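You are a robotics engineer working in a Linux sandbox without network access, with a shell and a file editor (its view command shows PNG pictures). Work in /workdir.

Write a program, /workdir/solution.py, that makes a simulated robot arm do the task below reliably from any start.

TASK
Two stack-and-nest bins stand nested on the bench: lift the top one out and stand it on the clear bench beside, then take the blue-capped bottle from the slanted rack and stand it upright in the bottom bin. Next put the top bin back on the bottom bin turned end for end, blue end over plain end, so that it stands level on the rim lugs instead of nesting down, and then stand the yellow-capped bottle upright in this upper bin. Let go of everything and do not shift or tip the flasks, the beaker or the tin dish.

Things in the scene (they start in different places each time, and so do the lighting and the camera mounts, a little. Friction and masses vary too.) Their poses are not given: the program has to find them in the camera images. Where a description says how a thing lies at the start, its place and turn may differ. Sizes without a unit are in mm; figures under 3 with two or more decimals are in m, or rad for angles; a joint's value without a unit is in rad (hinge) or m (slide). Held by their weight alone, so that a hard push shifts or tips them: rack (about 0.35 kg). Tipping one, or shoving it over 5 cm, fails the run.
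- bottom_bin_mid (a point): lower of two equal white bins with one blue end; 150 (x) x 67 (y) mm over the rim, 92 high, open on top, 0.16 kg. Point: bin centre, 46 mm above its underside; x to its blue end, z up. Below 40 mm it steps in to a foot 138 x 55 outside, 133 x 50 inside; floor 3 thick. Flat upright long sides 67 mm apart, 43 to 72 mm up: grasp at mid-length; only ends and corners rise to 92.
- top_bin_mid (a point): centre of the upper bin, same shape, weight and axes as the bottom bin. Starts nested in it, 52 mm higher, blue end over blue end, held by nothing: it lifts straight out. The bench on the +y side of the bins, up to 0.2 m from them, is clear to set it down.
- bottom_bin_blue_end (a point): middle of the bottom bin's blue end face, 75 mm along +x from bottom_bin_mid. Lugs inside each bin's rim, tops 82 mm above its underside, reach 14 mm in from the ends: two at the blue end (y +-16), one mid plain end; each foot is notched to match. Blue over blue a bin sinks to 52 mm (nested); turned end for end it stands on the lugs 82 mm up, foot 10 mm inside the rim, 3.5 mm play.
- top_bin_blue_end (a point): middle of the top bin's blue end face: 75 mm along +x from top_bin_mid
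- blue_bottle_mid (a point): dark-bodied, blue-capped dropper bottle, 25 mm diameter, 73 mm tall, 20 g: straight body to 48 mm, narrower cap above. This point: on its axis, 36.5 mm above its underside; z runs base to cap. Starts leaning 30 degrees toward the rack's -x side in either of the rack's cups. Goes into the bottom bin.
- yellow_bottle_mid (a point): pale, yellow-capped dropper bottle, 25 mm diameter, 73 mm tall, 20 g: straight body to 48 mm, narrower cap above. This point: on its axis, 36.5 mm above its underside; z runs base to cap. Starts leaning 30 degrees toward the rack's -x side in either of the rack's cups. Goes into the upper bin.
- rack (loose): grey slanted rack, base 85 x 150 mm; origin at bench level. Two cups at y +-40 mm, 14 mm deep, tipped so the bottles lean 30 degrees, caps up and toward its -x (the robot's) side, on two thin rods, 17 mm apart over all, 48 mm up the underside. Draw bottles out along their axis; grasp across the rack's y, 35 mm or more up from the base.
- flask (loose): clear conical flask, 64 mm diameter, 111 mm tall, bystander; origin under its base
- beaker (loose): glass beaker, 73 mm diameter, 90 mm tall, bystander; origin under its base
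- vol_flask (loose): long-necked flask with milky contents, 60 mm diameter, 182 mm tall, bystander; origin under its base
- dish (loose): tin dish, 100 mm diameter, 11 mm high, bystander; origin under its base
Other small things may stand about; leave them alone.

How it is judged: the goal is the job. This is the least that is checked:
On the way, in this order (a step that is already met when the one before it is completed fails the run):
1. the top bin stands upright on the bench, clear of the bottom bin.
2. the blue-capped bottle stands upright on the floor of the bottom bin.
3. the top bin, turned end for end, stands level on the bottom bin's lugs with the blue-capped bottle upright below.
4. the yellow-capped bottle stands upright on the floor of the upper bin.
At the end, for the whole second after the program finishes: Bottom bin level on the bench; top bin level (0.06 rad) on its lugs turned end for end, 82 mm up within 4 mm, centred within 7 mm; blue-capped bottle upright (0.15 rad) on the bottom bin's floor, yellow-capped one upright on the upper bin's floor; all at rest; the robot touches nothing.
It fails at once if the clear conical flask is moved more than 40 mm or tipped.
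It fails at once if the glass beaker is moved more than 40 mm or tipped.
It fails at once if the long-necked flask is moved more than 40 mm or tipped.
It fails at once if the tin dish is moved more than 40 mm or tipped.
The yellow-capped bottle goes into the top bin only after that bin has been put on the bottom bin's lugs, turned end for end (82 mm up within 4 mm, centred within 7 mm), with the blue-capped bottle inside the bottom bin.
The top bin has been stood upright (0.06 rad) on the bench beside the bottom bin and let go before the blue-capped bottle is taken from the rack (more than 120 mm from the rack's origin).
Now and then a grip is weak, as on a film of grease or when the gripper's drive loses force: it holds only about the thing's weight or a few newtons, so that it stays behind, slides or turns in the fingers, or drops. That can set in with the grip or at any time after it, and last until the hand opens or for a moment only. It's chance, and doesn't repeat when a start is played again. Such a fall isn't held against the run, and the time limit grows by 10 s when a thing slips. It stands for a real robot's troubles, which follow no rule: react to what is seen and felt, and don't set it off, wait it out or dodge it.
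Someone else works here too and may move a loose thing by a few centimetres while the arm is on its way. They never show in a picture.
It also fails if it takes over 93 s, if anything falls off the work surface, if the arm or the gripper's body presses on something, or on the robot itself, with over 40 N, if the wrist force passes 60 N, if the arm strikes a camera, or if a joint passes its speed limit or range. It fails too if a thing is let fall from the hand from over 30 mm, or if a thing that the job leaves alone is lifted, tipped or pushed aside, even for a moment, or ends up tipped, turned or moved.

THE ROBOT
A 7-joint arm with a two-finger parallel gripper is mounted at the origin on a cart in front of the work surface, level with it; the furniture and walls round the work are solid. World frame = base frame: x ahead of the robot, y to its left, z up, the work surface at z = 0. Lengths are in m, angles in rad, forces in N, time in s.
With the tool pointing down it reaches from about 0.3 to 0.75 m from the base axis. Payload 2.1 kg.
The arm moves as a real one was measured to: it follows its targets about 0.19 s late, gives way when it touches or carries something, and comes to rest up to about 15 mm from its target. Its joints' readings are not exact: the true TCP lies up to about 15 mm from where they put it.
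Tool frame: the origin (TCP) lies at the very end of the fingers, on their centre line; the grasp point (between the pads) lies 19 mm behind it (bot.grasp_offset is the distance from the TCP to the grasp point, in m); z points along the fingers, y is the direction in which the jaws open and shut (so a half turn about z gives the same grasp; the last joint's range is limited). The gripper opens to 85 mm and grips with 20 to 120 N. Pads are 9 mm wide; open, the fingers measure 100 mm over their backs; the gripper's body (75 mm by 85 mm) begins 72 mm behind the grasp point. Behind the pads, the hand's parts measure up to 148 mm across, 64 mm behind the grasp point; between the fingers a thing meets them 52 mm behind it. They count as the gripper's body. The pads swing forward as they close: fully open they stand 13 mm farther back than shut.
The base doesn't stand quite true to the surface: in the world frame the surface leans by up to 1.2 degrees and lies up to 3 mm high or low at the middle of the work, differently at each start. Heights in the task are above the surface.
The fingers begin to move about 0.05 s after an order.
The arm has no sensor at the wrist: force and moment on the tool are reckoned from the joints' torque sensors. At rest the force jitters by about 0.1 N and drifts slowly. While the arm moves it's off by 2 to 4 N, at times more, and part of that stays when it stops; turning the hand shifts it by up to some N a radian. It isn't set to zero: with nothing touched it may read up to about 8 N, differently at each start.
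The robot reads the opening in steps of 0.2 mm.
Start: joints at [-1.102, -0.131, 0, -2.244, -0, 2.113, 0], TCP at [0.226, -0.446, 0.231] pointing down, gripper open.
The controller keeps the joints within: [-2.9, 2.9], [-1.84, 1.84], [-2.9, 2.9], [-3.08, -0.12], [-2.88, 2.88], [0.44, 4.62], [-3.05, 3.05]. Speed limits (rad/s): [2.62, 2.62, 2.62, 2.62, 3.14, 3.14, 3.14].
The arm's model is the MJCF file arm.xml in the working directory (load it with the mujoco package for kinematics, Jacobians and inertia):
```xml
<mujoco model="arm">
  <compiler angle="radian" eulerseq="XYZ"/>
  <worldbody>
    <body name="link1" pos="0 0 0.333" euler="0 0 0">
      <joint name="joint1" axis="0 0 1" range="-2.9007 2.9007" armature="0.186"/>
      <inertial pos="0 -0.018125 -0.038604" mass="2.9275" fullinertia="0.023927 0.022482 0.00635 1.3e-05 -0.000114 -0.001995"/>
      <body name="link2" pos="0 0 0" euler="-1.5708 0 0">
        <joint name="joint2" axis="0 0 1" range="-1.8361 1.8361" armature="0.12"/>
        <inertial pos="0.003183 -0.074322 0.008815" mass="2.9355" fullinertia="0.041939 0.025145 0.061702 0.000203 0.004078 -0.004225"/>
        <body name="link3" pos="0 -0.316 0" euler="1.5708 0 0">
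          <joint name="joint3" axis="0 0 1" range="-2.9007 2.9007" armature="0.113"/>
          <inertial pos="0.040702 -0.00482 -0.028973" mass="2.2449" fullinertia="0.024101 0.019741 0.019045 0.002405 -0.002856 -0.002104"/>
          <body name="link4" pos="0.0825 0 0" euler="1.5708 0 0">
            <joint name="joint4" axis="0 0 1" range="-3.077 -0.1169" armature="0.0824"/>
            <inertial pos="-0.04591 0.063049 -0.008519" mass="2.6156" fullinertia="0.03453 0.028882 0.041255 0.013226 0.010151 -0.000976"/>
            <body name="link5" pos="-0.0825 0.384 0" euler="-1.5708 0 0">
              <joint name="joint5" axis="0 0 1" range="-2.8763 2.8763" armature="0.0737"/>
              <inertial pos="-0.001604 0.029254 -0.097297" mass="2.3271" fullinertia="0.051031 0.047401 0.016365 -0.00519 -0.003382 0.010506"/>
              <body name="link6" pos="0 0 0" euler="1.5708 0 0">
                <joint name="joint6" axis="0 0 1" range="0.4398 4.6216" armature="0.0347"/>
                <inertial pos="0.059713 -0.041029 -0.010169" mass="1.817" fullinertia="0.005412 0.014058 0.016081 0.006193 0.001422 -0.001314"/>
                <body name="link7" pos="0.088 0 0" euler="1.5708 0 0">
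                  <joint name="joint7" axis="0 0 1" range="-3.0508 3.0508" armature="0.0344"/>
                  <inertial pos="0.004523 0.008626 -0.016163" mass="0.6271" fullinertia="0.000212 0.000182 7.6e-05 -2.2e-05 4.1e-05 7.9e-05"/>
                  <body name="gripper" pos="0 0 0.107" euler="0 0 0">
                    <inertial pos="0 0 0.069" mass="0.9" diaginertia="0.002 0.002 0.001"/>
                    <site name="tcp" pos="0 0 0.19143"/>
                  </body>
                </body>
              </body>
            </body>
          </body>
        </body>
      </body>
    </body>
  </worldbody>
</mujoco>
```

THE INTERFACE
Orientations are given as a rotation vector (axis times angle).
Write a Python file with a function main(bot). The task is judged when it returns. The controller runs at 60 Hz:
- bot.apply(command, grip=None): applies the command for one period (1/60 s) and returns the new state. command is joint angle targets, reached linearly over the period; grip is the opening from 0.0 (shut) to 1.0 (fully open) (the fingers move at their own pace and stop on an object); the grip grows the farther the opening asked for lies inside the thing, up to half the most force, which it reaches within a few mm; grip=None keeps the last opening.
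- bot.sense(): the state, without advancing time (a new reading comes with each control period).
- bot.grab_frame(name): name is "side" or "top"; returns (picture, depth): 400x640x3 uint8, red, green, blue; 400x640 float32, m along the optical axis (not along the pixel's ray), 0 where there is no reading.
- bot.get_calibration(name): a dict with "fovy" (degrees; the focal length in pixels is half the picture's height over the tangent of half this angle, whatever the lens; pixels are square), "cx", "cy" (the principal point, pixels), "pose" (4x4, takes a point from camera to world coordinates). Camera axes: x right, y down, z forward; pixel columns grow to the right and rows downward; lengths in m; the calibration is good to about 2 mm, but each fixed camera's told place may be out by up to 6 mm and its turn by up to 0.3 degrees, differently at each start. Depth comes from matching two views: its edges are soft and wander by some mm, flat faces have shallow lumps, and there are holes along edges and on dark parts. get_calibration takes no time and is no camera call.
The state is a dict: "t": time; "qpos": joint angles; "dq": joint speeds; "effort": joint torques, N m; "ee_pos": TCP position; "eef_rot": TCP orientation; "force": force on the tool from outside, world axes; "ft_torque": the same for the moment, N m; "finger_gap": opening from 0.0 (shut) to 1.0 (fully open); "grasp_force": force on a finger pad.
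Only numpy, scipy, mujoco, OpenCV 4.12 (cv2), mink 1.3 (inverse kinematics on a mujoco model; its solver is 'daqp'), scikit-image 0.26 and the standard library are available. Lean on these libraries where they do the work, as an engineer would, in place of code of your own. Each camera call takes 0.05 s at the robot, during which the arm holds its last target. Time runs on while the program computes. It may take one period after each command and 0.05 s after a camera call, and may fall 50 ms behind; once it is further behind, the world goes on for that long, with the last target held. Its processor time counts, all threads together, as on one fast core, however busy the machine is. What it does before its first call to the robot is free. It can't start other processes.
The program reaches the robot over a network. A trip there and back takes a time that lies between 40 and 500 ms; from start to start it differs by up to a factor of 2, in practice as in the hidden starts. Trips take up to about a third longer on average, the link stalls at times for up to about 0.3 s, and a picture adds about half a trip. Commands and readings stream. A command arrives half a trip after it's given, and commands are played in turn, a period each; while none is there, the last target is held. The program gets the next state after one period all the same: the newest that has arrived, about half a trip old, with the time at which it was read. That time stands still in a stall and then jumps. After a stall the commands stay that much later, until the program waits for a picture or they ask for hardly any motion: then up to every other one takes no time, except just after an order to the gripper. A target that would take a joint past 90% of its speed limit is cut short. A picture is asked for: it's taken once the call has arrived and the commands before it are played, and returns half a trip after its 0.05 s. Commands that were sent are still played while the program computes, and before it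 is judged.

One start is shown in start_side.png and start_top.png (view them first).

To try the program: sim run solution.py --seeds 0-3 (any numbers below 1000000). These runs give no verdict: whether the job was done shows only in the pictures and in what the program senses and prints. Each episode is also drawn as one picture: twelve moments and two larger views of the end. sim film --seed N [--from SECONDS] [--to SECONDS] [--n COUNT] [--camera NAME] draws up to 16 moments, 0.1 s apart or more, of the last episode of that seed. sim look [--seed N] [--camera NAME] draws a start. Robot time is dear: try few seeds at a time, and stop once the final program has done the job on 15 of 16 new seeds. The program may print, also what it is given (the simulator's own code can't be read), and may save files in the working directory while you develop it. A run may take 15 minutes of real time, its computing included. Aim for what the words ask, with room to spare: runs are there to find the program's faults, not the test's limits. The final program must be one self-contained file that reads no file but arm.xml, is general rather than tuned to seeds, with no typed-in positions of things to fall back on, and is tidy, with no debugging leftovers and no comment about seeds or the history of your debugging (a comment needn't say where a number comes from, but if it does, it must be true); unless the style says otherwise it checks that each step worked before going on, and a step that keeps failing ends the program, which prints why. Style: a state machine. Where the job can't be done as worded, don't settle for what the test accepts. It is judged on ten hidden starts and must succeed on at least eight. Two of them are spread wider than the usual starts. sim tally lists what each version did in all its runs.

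View /workdir/start_side.png

View /workdir/start_top.png

```bash
cd /workdir; ls -la; sim --help; nproc; python -V
```

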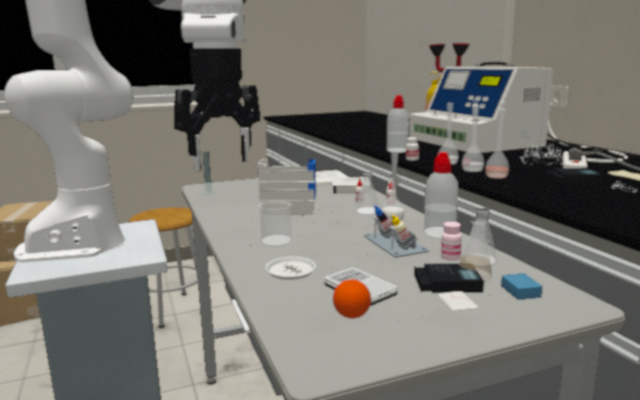

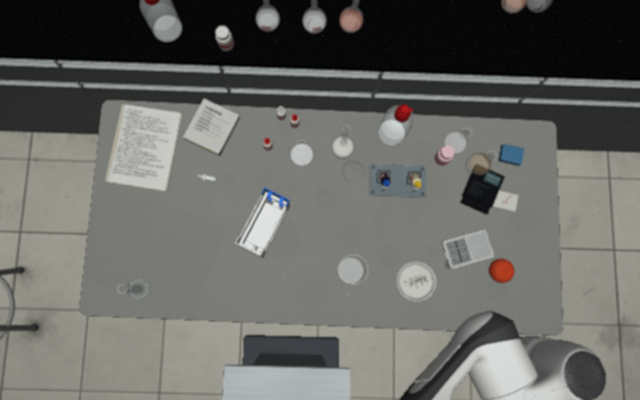

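```text
total 648
drwxr-xr-x  3 agent agent   4096 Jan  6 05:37 .
drwxr-xr-x 23 root  root    4096 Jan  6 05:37 ..
-rw-r--r--  1 agent agent   2520 Jan  1  1970 arm.xml
drwxr-xr-x  2 agent agent   4096 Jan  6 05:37 pics
-rw-r--r--  1 agent agent 329513 Jan  1  1970 start_side.png
-rw-r--r--  1 agent agent 311780 Jan  1  1970 start_top.png
usage: sim [-h] {run,look,film,tally} ...

positional arguments:
  {run,look,film,tally}

options:
  -h, --help            show this help message and exit
4
Python 3.13.15
```

```bash
cd /workdir; ls pics; sim run --help; sim look --help; sim film --help; sim tally --help; sim tally
```

```text
usage: sim run [-h] [--seeds SEEDS] [--film] program

positional arguments:
  program

options:
  -h, --help     show this help message and exit
  --seeds SEEDS
  --film
usage: sim look [-h] [--seed SEED] [--camera CAMERA]

options:
  -h, --help       show this help message and exit
  --seed SEED
  --camera CAMERA
usage: sim film [-h] [--seed SEED] [--from START] [--to STOP] [--n N]
                [--camera CAMERA]

options:
  -h, --help       show this help message and exit
  --seed SEED
  --from START
  --to STOP
  --n N
  --camera CAMERA
usage: sim tally [-h] [program]

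positional arguments:
  program

options:
  -h, --help  show this help message and exit
no runs yet
```

```bash
cd /workdir; mkdir -p data dev; cat > dev/cap.py <<'E'
import numpy as np, pickle, time, os
def main(bot):
    s=bot.sense(); print(s, bot.grasp_offset)
    out={'s':s}
    for n in ('top','side'):
        out[n]=[]
        for k in range(2):
            out[n].append(bot.grab_frame(n)); print(n,bot.sense()['t'])
        out[n+'_cal']=bot.get_calibration(n); print(out[n+'_cal'])
    print([a for a in dir(bot) if not a.startswith('_')])
    pickle.dump(out,open('/workdir/data/cap_%d.pkl'%time.time_ns(),'wb'))
E
time sim run dev/cap.py --seeds 0-5; ls data pics
```

```text
seed 0: ran (1.8 s)
  peaks (forces smoothed over 0.04 s; joint_speed as a share of its limit): {'wrist_N': 0.05, 'joint_speed': 0.0}
  printed:
    {'t': 0.0, 'qpos': array([-1.10201323e+00, -1.29192574e-01,  2.53028139e-05, -2.24308524e+00,
            1.21928157e-07,  2.11236066e+00,  2.48153161e-05]), 'dq': array([-0.00103355, -0.00041607, -0.0009646 , -0.00046119,  0.00042656,
            0.00151732,  0.00086185]), 'effort': array([ -1.07551853, -27.39408708,  -1.18445175,  24.24575299,
             0.42960749,   2.6875782 ,   0.09277182]), 'ee_pos': array([ 0.22592324, -0.44607718,  0.23061704]), 'eef_rot': array([-2.67594904e+00,  1.64434640e+00,  2.05240660e-03]), 'force': array([ 1.46389224,  1.13236566, -1.78946513]), 'ft_torque': array([ 0.16465913, -0.16619682,  0.02839336]), 'grasp_force': 0.0, 'finger_gap': 1.000983606557377} 0.0187
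    top 0.1
    top 0.225
    {'fovy': 40.85337501403538, 'cx': 311.7597930299253, 'cy': 199.06716332837385, 'pose': array([[ 2.61884734e-03, -9.88295911e-01,  1.52526499e-01,
             3.59033754e-01],
           [-9.99956617e-01, -1.22465611e-03,  9.23387806e-03,
            -2.92127316e-02],
           [-8.93901142e-03, -1.52544064e-01, -9.88256243e-01,
             1.38753414e+00],
           [ 0.00000000e+00,  0.00000000e+00,  0.00000000e+00,
             1.00000000e+00]])}
    side 0.3583
    side 0.475
    {'fovy': 43.13311580336282, 'cx': 320.20954417899577, 'cy': 193.5839557907084, 'pose': array([[ 0.92925761, -0.10363532,  0.35459838,  0.07824965],
           [-0.36840961, -0.18858509,  0.91033511, -1.23752738],
           [-0.0274709 , -0.97657329, -0.21342438,  0.37025171],
           [ 0.        ,  0.        ,  0.        ,  1.        ]])}
    ['PlanningError', 'apply', 'get_calibration', 'grab_frame', 'grasp_offset', 'sense']
seed 1: ran (1.82 s)
  peaks (forces smoothed over 0.04 s; joint_speed as a share of its limit): {'wrist_N': 0.04, 'joint_speed': 0.0}
  printed:
    {'t': 0.0, 'qpos': array([-1.10199725e+00, -1.29184938e-01,  2.92833527e-06, -2.24310060e+00,
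            4.42754655e-06,  2.11239863e+00, -6.60103593e-06]), 'dq': array([-8.37161600e-04,  4.95201902e-05,  1.04666306e-03,  9.47368903e-04,
            6.89556303e-04,  7.27742019e-04,  3.10520743e-05]), 'effort': array([ 1.10744775e+00, -2.69387380e+01,  1.05332639e+00,  2.30136954e+01,
            7.54682150e-01,  2.23806370e+00, -7.59843194e-04]), 'ee_pos': array([ 0.22592335, -0.44608161,  0.2306095 ]), 'eef_rot': array([-2.67596985e+00,  1.64431681e+00,  2.02694147e-03]), 'force': array([-0.29585522, -2.27821495, -0.49377985]), 'ft_torque': array([-0.01659991,  0.00155171, -0.0539124 ]), 'grasp_force': 0.0, 'finger_gap': 1.000983606557377} 0.0187
    top 0.1083
    top 0.2417
    {'fovy': 40.85337501403538, 'cx': 311.7597930299253, 'cy': 199.06716332837385, 'pose': array([[-0.01907938, -0.99351583,  0.11208159,  0.3812095 ],
           [-0.99980199,  0.01832502, -0.00775692, -0.0229452 ],
           [ 0.00565273, -0.11220739, -0.99366873,  1.38302229],
           [ 0.        ,  0.        ,  0.        ,  1.        ]])}
    side 0.3583
    side 0.5
    {'fovy': 43.13311580336282, 'cx': 320.20954417899577, 'cy': 193.5839557907084, 'pose': array([[ 0.93326043, -0.11753288,  0.33942744,  0.10247438],
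           [-0.35826878, -0.23656175,  0.90315116, -1.22789284],
           [-0.0258544 , -0.9644815 , -0.26288208,  0.41263744],
           [ 0.        ,  0.        ,  0.        ,  1.        ]])}
    ['PlanningError', 'apply', 'get_calibration', 'grab_frame', 'grasp_offset', 'sense']
seed 2: ran (1.75 s)
  peaks (forces smoothed over 0.04 s; joint_speed as a share of its limit): {'wrist_N': 0.04, 'joint_speed': 0.0}
  printed:
    {'t': 0.0, 'qpos': array([-1.10197577e+00, -1.29176203e-01,  1.32912726e-05, -2.24308684e+00,
           -1.29260990e-05,  2.11241652e+00,  3.90439382e-06]), 'dq': array([ 0.00071105,  0.00044971,  0.00030196, -0.0012078 ,  0.00028883,
            0.00031039,  0.00020868]), 'effort': array([ -0.21576876, -27.32749945,  -0.3455344 ,  24.14070281,
             0.55919973,   2.57997841,   0.03550342]), 'ee_pos': array([ 0.22593879, -0.44608535,  0.23061301]), 'eef_rot': array([-2.67601669e+00,  1.64428992e+00,  2.00964605e-03]), 'force': array([-0.12448228,  0.11740093, -1.85467623]), 'ft_torque': array([ 0.05011567, -0.12955561, -0.01634152]), 'grasp_force': 0.0, 'finger_gap': 1.000983606557377} 0.0187
    top 0.0917
    top 0.2083
    {'fovy': 40.85337501403538, 'cx': 311.7597930299253, 'cy': 199.06716332837385, 'pose': array([[-0.029108  , -0.9879105 ,  0.15226807,  0.33964536],
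           [-0.99935342,  0.03197839,  0.01643552, -0.05152572],
           [-0.02110611, -0.15169122, -0.98820256,  1.40760521],
           [ 0.        ,  0.        ,  0.        ,  1.        ]])}
    side 0.325
    side 0.4333
    {'fovy': 43.13311580336282, 'cx': 320.20954417899577, 'cy': 193.5839557907084, 'pose': array([[ 0.93444542, -0.09234785,  0.34392388,  0.09941336],
           [-0.35555433, -0.18819418,  0.91551301, -1.23879633],
           [-0.01982118, -0.97778056, -0.20869186,  0.3801959 ],
           [ 0.        ,  0.        ,  0.        ,  1.        ]])}
    ['PlanningError', 'apply', 'get_calibration', 'grab_frame', 'grasp_offset', 'sense']
seed 3: ran (1.76 s)
  peaks (forces smoothed over 0.04 s; joint_speed as a share of its limit): {'wrist_N': 0.06, 'joint_speed': 0.0}
  printed:
    {'t': 0.0, 'qpos': array([-1.10199119e+00, -1.29213243e-01,  1.50034465e-05, -2.24308952e+00,
            2.60699311e-05,  2.11238411e+00,  8.94615836e-06]), 'dq': array([ 9.36779988e-05,  9.07671135e-04, -5.04234675e-04, -1.69959041e-04,
           -1.45262978e-04, -7.61005643e-04, -1.04169981e-04]), 'effort': array([ -1.15017172, -25.92277223,  -1.33390414,  22.41214084,
             0.5891699 ,   2.23684268,   0.10421279]), 'ee_pos': array([ 0.22593679, -0.44607848,  0.23062746]), 'eef_rot': array([-2.67596151e+00,  1.64432769e+00,  1.97975253e-03]), 'force': array([0.89892202, 0.79048315, 1.63499662]), 'ft_torque': array([-0.01545163, -0.08147625,  0.03427429]), 'grasp_force': 0.0, 'finger_gap': 1.000983606557377} 0.0187
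    top 0.1
    top 0.2083
    {'fovy': 40.85337501403538, 'cx': 311.7597930299253, 'cy': 199.06716332837385, 'pose': array([[-0.01225937, -0.98776705,  0.15545407,  0.33203976],
           [-0.99987134,  0.01371799,  0.00831365, -0.04047506],
           [-0.01034447, -0.15533215, -0.98780814,  1.39755247],
           [ 0.        ,  0.        ,  0.        ,  1.        ]])}
    side 0.325
    side 0.4417
    {'fovy': 43.13311580336282, 'cx': 320.20954417899577, 'cy': 193.5839557907084, 'pose': array([[ 0.93203994, -0.04162818,  0.35995646,  0.07008238],
           [-0.35948448, -0.23102892,  0.90409985, -1.23807045],
           [ 0.04552432, -0.97205593, -0.23029287,  0.37704397],
           [ 0.        ,  0.        ,  0.        ,  1.        ]])}
    ['PlanningError', 'apply', 'get_calibration', 'grab_frame', 'grasp_offset', 'sense']
seed 4: ran (1.87 s)
  peaks (forces smoothed over 0.04 s; joint_speed as a share of its limit): {'wrist_N': 0.05, 'joint_speed': 0.0}
  printed:
    {'t': 0.0, 'qpos': array([-1.10199349e+00, -1.29194620e-01,  8.73830170e-06, -2.24307526e+00,
            7.75449393e-06,  2.11238559e+00, -2.56764072e-05]), 'dq': array([-0.00029103, -0.00056391, -0.00024866,  0.00025293,  0.00056113,
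           -0.00040224, -0.00059023]), 'effort': array([  1.80033416, -26.94351558,   1.68027635,  23.62848953,
             1.32165072,   2.5717313 ,   0.18932874]), 'ee_pos': array([ 0.22593172, -0.44608623,  0.23062482]), 'eef_rot': array([-2.67600023e+00,  1.64428594e+00,  1.99581274e-03]), 'force': array([-3.13778159, -0.98481533, -0.53390399]), 'ft_torque': array([-0.14941649,  0.43690992,  0.16255647]), 'grasp_force': 0.0, 'finger_gap': 1.000983606557377} 0.0187
    top 0.1167
    top 0.2667
    {'fovy': 40.85337501403538, 'cx': 311.7597930299253, 'cy': 199.06716332837385, 'pose': array([[-0.03207063, -0.98901686,  0.14428141,  0.37641365],
           [-0.9994622 ,  0.03074604, -0.01140155, -0.0203952 ],
           [ 0.00684024, -0.14456947, -0.98947101,  1.38179208],
           [ 0.        ,  0.        ,  0.        ,  1.        ]])}
    side 0.4083
    side 0.55
    {'fovy': 43.13311580336282, 'cx': 320.20954417899577, 'cy': 193.5839557907084, 'pose': array([[ 0.93008499, -0.07852816,  0.35885267,  0.09052577],
           [-0.36715584, -0.2300205 ,  0.90126975, -1.22560359],
           [ 0.01176842, -0.97001232, -0.24277068,  0.41773377],
           [ 0.        ,  0.        ,  0.        ,  1.        ]])}
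    ['PlanningError', 'apply', 'get_calibration', 'grab_frame', 'grasp_offset', 'sense']
seed 5: ran (1.76 s)
  peaks (forces smoothed over 0.04 s; joint_speed as a share of its limit): {'wrist_N': 0.05, 'joint_speed': 0.0}
  printed:
    {'t': 0.0, 'qpos': array([-1.10199006e+00, -1.29181906e-01,  4.64036616e-06, -2.24311327e+00,
            1.09729548e-05,  2.11237809e+00, -3.04274447e-05]), 'dq': array([-0.0005071 , -0.00118547,  0.00016409, -0.00029712,  0.00055435,
           -0.00156232, -0.00075054]), 'effort': array([  0.26153795, -26.32975259,   0.0823089 ,  23.0407372 ,
             1.00785793,   2.09780366,   0.03951535]), 'ee_pos': array([ 0.22592317, -0.44606842,  0.23060036]), 'eef_rot': array([-2.67597385e+00,  1.64426520e+00,  2.07099163e-03]), 'force': array([-0.44025516, -1.07742013, -0.46355012]), 'ft_torque': array([-0.41364842,  0.18140314, -0.01579516]), 'grasp_force': 0.0, 'finger_gap': 1.000983606557377} 0.0187
    top 0.0917
    top 0.2
    {'fovy': 40.85337501403538, 'cx': 311.7597930299253, 'cy': 199.06716332837385, 'pose': array([[-0.02013044, -0.98667615,  0.16144642,  0.33412801],
           [-0.99966729,  0.02246835,  0.01266827, -0.0498869 ],
           [-0.01612691, -0.16113769, -0.98680017,  1.40723945],
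           [ 0.        ,  0.        ,  0.        ,  1.        ]])}
    side 0.325
    side 0.4333
    {'fovy': 43.13311580336282, 'cx': 320.20954417899577, 'cy': 193.5839557907084, 'pose': array([[ 0.9409068 , -0.09722794,  0.32440889,  0.10780147],
           [-0.33754794, -0.19147567,  0.92162815, -1.24419948],
           [-0.02749159, -0.97666975, -0.21297985,  0.3673843 ],
           [ 0.        ,  0.        ,  0.        ,  1.        ]])}
    ['PlanningError', 'apply', 'get_calibration', 'grab_frame', 'grasp_offset', 'sense']
6 run
data:
cap_1799213901961520297.pkl
cap_1799213902073150776.pkl
cap_1799213902109956663.pkl
cap_1799213902906777863.pkl
cap_1799213906939055027.pkl
cap_1799213907076417195.pkl

pics:

real	0m11.229s
user	0m0.024s
sys	0m0.000s
```

```bash
cd /workdir; cat > dev/v.py <<'E'
import numpy as np,pickle,glob,cv2
D=[pickle.load(open(f,'rb')) for f in sorted(glob.glob('data/cap_*.pkl'))]
cv2.imwrite('pics/a.png',np.vstack([np.hstack([D[i+j]['top'][0][0][...,::-1] for j in (0,1)]) for i in (0,2,4)]))
cv2.imwrite('pics/b.png',np.vstack([np.hstack([D[i+j]['side'][0][0][...,::-1] for j in (0,1)]) for i in (0,2,4)]))
E
python dev/v.py; python -c "import matplotlib; print(matplotlib.__version__)"
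```

View /workdir/pics/a.png

View /workdir/pics/b.png

```text
Traceback (most recent call last):
  File "<string>", line 1, in <module>
    import matplotlib; print(matplotlib.__version__)
    ^^^^^^^^^^^^^^^^^
ModuleNotFoundError: No module named 'matplotlib'
```

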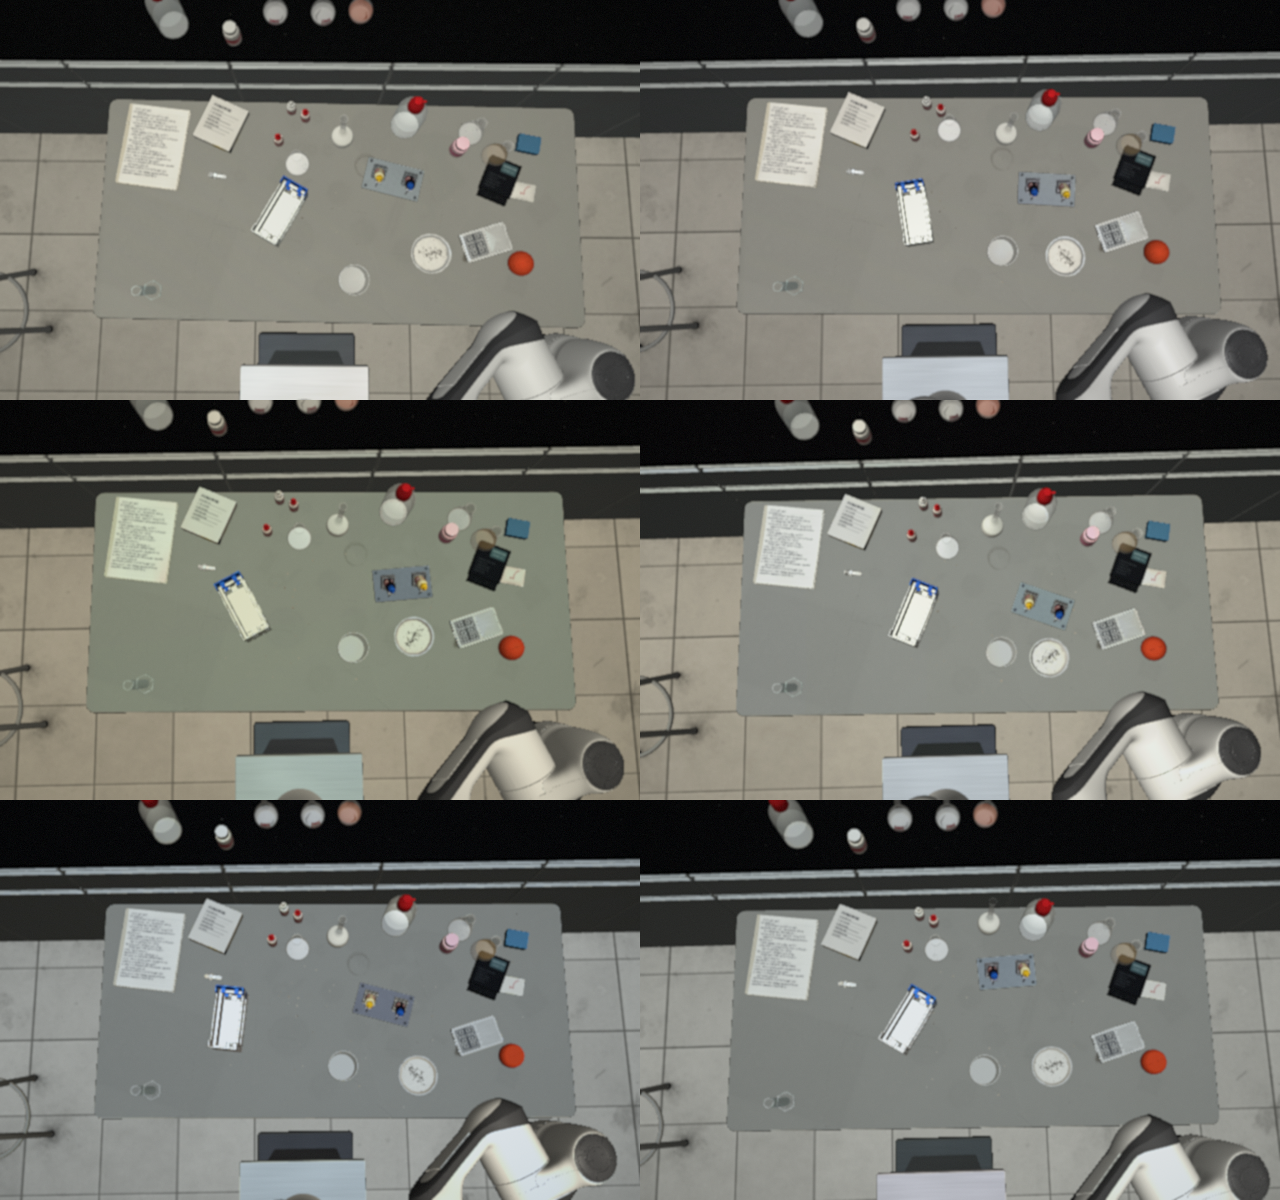

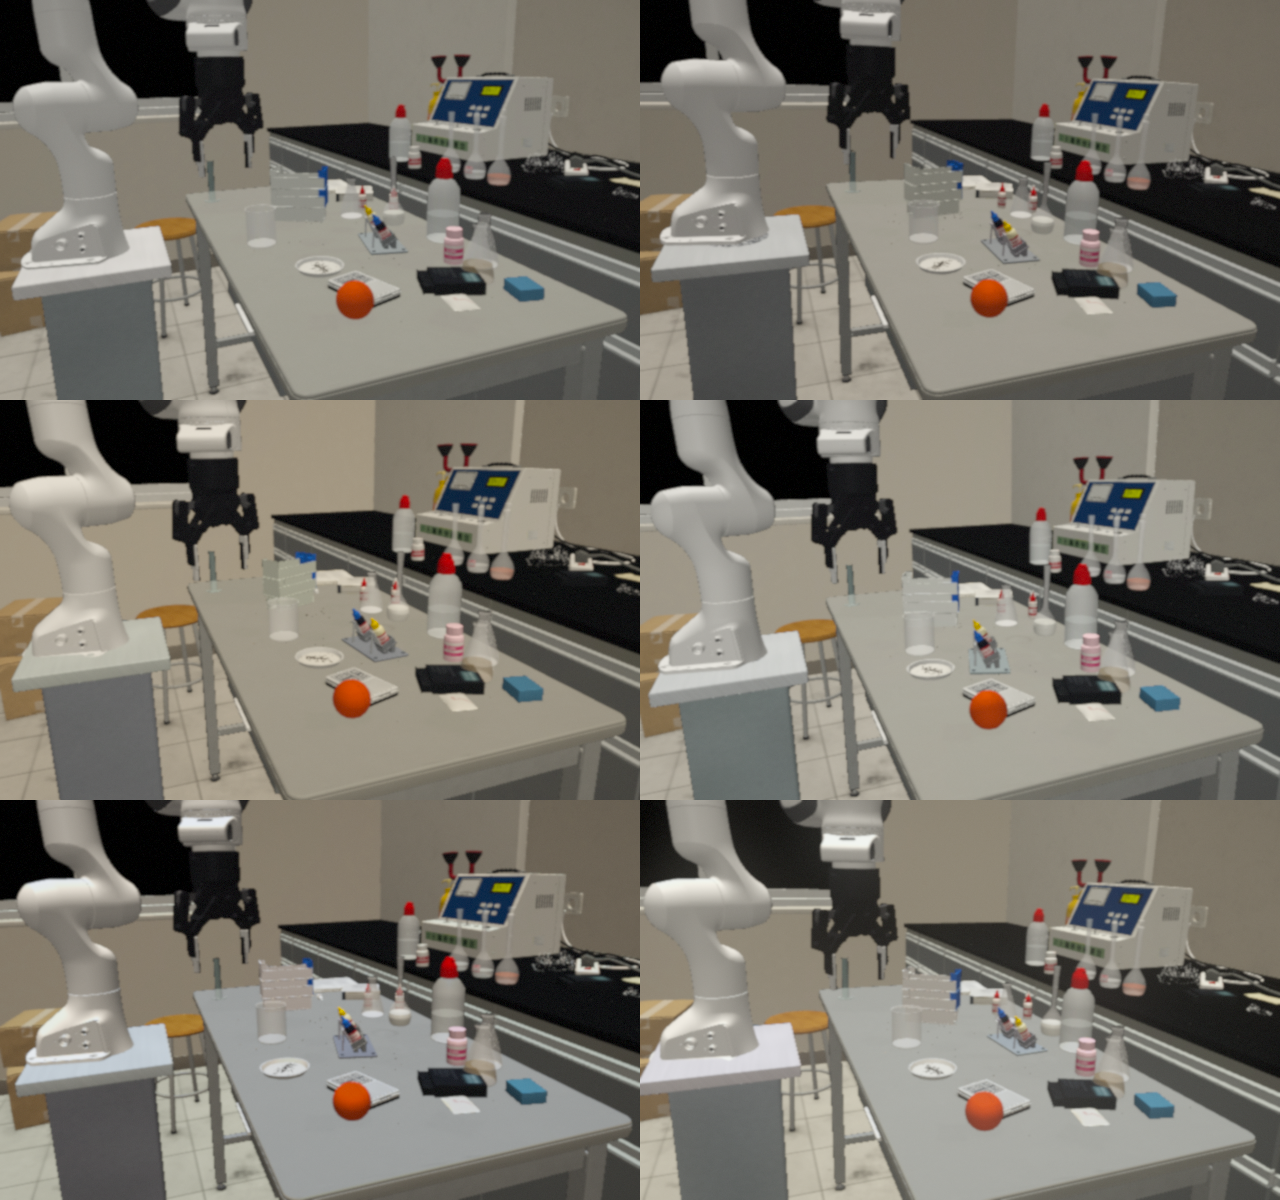

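```bash
cd /workdir; cat > dev/u.py <<'E'
import numpy as np,pickle,glob,cv2
def cloud(d,c):
    f=200/np.tan(np.radians(c['fovy'])/2)
    v,u=np.mgrid[:400,:640]
    P=np.stack([(u-c['cx'])/f*d,(v-c['cy'])/f*d,d],-1)
    return P@c['pose'][:3,:3].T+c['pose'][:3,3]
def proj(P,c):
    f=200/np.tan(np.radians(c['fovy'])/2)
    Q=(np.asarray(P)-c['pose'][:3,3])@c['pose'][:3,:3]
    return np.stack([Q[...,0]/Q[...,2]*f+c['cx'],Q[...,1]/Q[...,2]*f+c['cy']],-1)
def crop(im,uv,r,s):
    u,v=int(uv[0]),int(uv[1]); im=cv2.copyMakeBorder(im,r,r,r,r,cv2.BORDER_CONSTANT)
    return cv2.resize(im[v:v+2*r,u:u+2*r],None,fx=s,fy=s,interpolation=cv2.INTER_CUBIC)
def hcol(z,d,lo=-.01,hi=.16):
    o=cv2.applyColorMap(np.clip((z-lo)/(hi-lo)*255,0,255).astype(np.uint8),cv2.COLORMAP_TURBO); o[d==0]=0; return o
E
cat > dev/v.py <<'E'
from u import *
D=[pickle.load(open(f,'rb')) for f in sorted(glob.glob('data/cap_*.pkl'))]
rows=[]
for i,pts in ((0,[(279,210),(392,180),(298,195),(380,228)]),(2,[(242,205),(402,185),(290,180),(374,232)])):
    d=D[i]
    for dep in (0,1):
        r=[]
        for n,p in zip(['top','top','side','side'],pts):
            im,z=d[n][0]; P=cloud(z,d[n+'_cal'])
            r.append(crop(hcol(P[...,2],z) if dep else im[...,::-1],p,45,4.5))
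        rows.append(np.hstack(r))
cv2.imwrite('pics/a.png',np.vstack(rows))
d=D[0]
cv2.imwrite('pics/b.png',np.vstack([cv2.resize(hcol(cloud(d[n][0][1],d[n+'_cal'])[...,2],d[n][0][1],-.02,hi),None,fx=2,fy=2,interpolation=0) for n,hi in(('top',.1),('side',.4))]))
E
python dev/v.py
```

View /workdir/pics/a.png

View /workdir/pics/b.png

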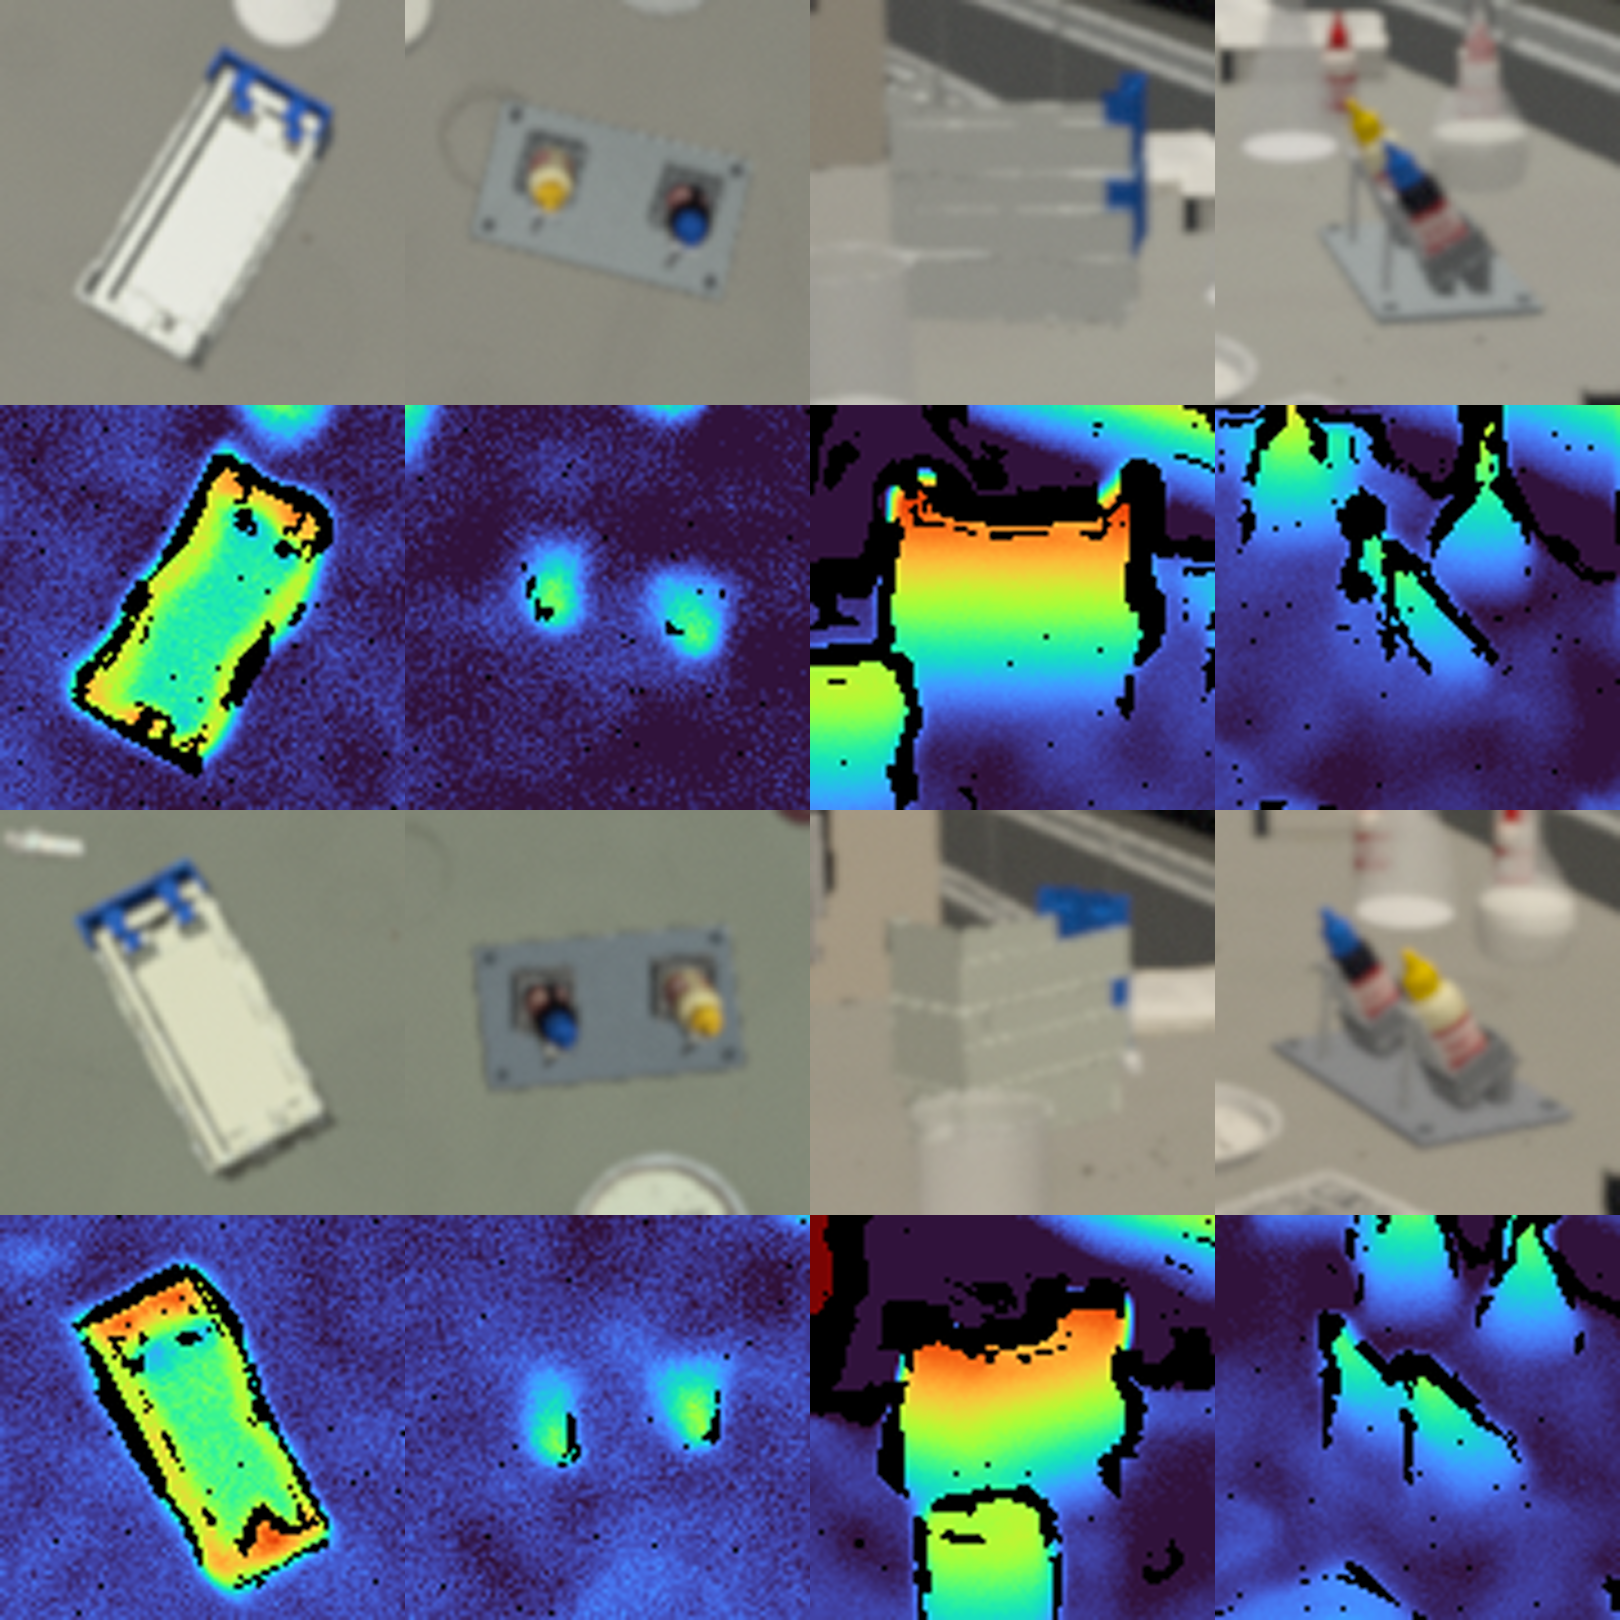

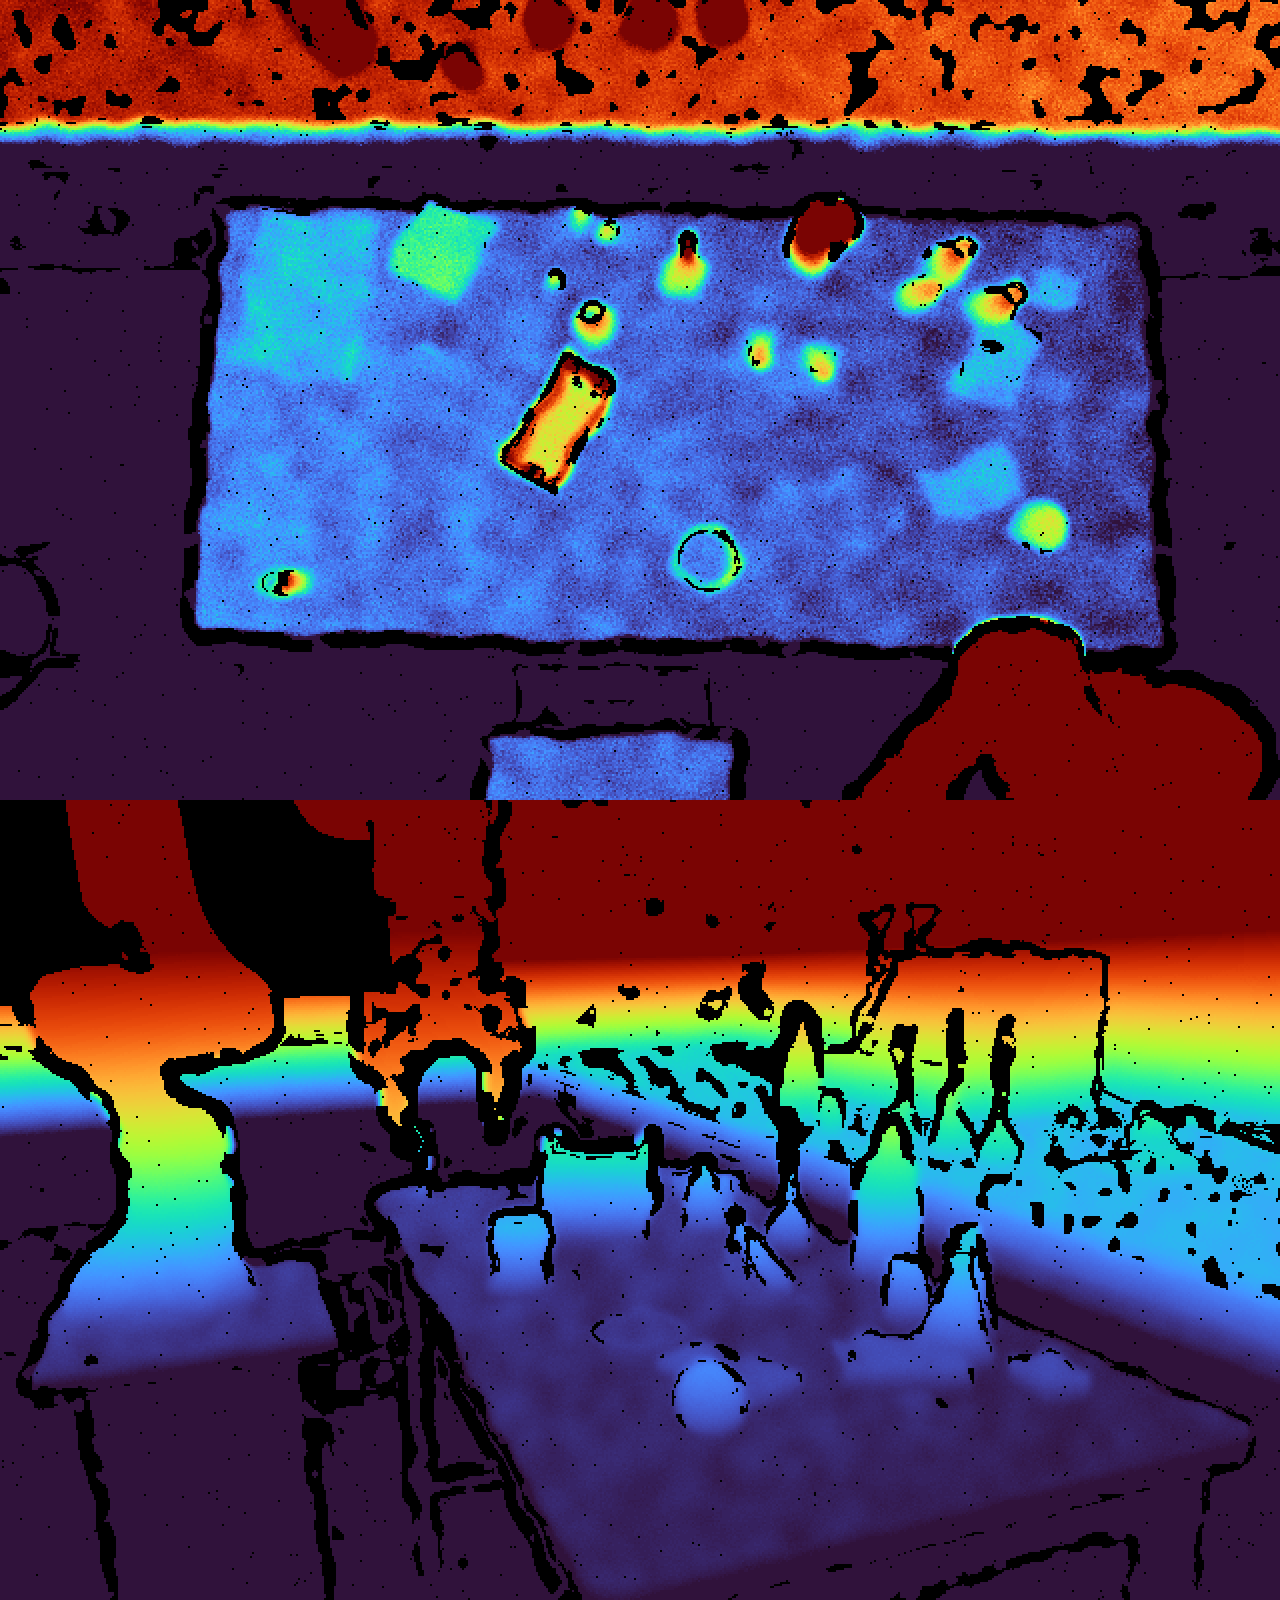

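```bash
cd /workdir; sim look --seed 0 --camera foo; sim look --seed 0; cat > dev/base.py <<'E'
import numpy as np, mujoco, mink, pickle, time
from scipy.spatial.transform import Rotation as Rot, Slerp
M=mujoco.MjModel.from_xml_path('/workdir/arm.xml')
cfg=mink.Configuration(M)
task=mink.FrameTask('tcp','site',1.0,0.3,lm_damping=1e-6)
post=mink.PostureTask(M,cost=np.array([0,0,2e-2,0,0,0,0])+1e-4)
post.set_target(np.array([0,0,0,-2.2,0,2.2,0.]))
lim=[mink.ConfigurationLimit(M)]
def fk(q):
    cfg.update(q); T=cfg.get_transform_frame_to_world('tcp','site').as_matrix(); return T[:3,3].copy(),T[:3,:3].copy()
def ik(p,R,q,n=3):
    cfg.update(q); task.set_target(mink.SE3.from_rotation_and_translation(mink.SO3.from_matrix(R),p))
    for _ in range(n): cfg.integrate_inplace(mink.solve_ik(cfg,[task,post],1.0,'daqp',1e-6,limits=lim),1.0)
    return cfg.q.copy()
def down(yaw,tilt=0,tdir=0):
    R=Rot.from_euler('z',yaw)*Rot.from_euler('x',np.pi)
    return (Rot.from_rotvec(-tilt*np.array([-np.sin(tdir),np.cos(tdir),0]))*R).as_matrix()
class A:
    def __init__(s,bot):
        s.bot=bot; s.s=bot.sense(); s.q=s.s['qpos'].copy(); s.log=[]; s.g=1.0; s.shots=[]
    def step(s,q):
        s.s=s.bot.apply(q,s.g); s.log.append((q.copy(),s.g,s.s))
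    def move(s,p,R,T):
        p0,R0=fk(s.q); sl=Slerp([0,1],Rot.from_matrix([R0,R])); n=int(T*60)
        for i in range(1,n+1):
            u=i/n; u=u**3*(10-15*u+6*u*u)
            s.q=ik(p0+(np.array(p)-p0)*u,sl(u).as_matrix(),s.q); s.step(s.q)
    def wait(s,T):
        for i in range(int(T*60)): s.step(s.q)
    def shot(s):
        d={n:s.bot.grab_frame(n) for n in('top','side')}; d['s']=s.bot.sense(); d['g']=s.g; s.shots.append(d)
    def save(s,name):
        pickle.dump(dict(log=s.log,shots=s.shots,cal={n:s.bot.get_calibration(n) for n in('top','side')}),open('/workdir/data/%s_%d.pkl'%(name,time.time_ns()),'wb'))
E
cat > dev/e1.py <<'E'
import sys; sys.path.insert(0,'/workdir/dev')
from base import *
def main(bot):
    a=A(bot); a.shot()
    a.move([.42,-.1,.24],down(0),2); a.wait(1); a.shot()
    for yaw in (-.35,.4,1.2):
        a.move([.45,-.05,.17],down(yaw),1); a.wait(.7); a.shot()
    for yaw,t,td in ((0,.52,0),(0,.8,0),(0,1.1,0),(1.57,.8,0),(0,.8,1.57),(0,.8,-1.57)):
        a.move([.5,-.05,.2],down(yaw,t,td),2); a.wait(.7); a.shot()
    a.g=0
    a.move([.5,-.05,.2],down(0,.8,0),2); a.wait(.7); a.shot()
    a.move([.5,.15,.2],down(0),1.5); a.wait(.7); a.shot()
    a.g=1; a.wait(1); a.shot()
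    a.move([.5,.3,.2],down(0),1); a.wait(.7); a.shot()
    for dx in (.002,.004,.008,.016,.0): a.move([.5+dx,.3,.2],down(0),.3); a.wait(.5)
    a.g=.5
    a.move([.3,-.7,.3],down(-.35),4); a.wait(.7); a.shot()
    a.g=1; a.wait(.7); a.shot()
    a.g=0; a.wait(1); a.shot()
    a.g=1
    a.move([.3,-.7,.3],down(-1.92),1.5); a.wait(.7); a.shot()
    a.save('e1')
E
sed -i 's/a.move(\[.3,-.7,.3\],down(-.35),4)/a.move([.5,-.3,.3],down(-.35),2); a.move([.25,-.65,.3],down(-.2),2)/; s/a.move(\[.3,-.7,.3\],down(-1.92)/a.move([.25,-.65,.3],down(-1.85)/' dev/e1.py; time sim run dev/e1.py --seeds 1; ls pics
```

```text
picture: /workdir/pics/look_2.png
seed 1: stopped at 49.70 s: the program stopped with an error, or used up its computing time (49.7 s)
  peaks (forces smoothed over 0.04 s; joint_speed as a share of its limit): {'wrist_N': 4.94, 'joint_speed': 0.81}
  printed:
    Traceback (most recent call last):
      File "/workdir/dev/e1.py", line 22, in main
        a.save('e1')
        ~~~~~~^^^^^^
      File "/workdir/dev/base.py", line 33, in save
        pickle.dump(dict(log=s.log,shots=s.shots,cal={n:s.bot.get_calibration(n) for n in('top','side')}),open('/workdir/data/%s_%d.pkl'%(name,time.time_ns()),'wb'))
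        ~~~~~~~~~~~^^^^^^^^^^^^^^^^^^^^^^^^^^^^^^^^^^^^^^^^^^^^^^^^^^^^^^^^^^^^^^^^^^^^^^^^^^^^^^^^^^^^^^^^^^^^^^^^^^^^^^^^^^^^^^^^^^^^^^^^^^^^^^^^^^^^^^^^^^^^^^^^^^
    OSError: [Errno 27] File too large
seed 1 drawn, picture: /workdir/pics/film_7_1.png
1 run
a.png
b.png
film_7_1.png
look_2.png
refused: cameras: side, top

real	0m57.240s
user	0m0.019s
sys	0m0.007s
```

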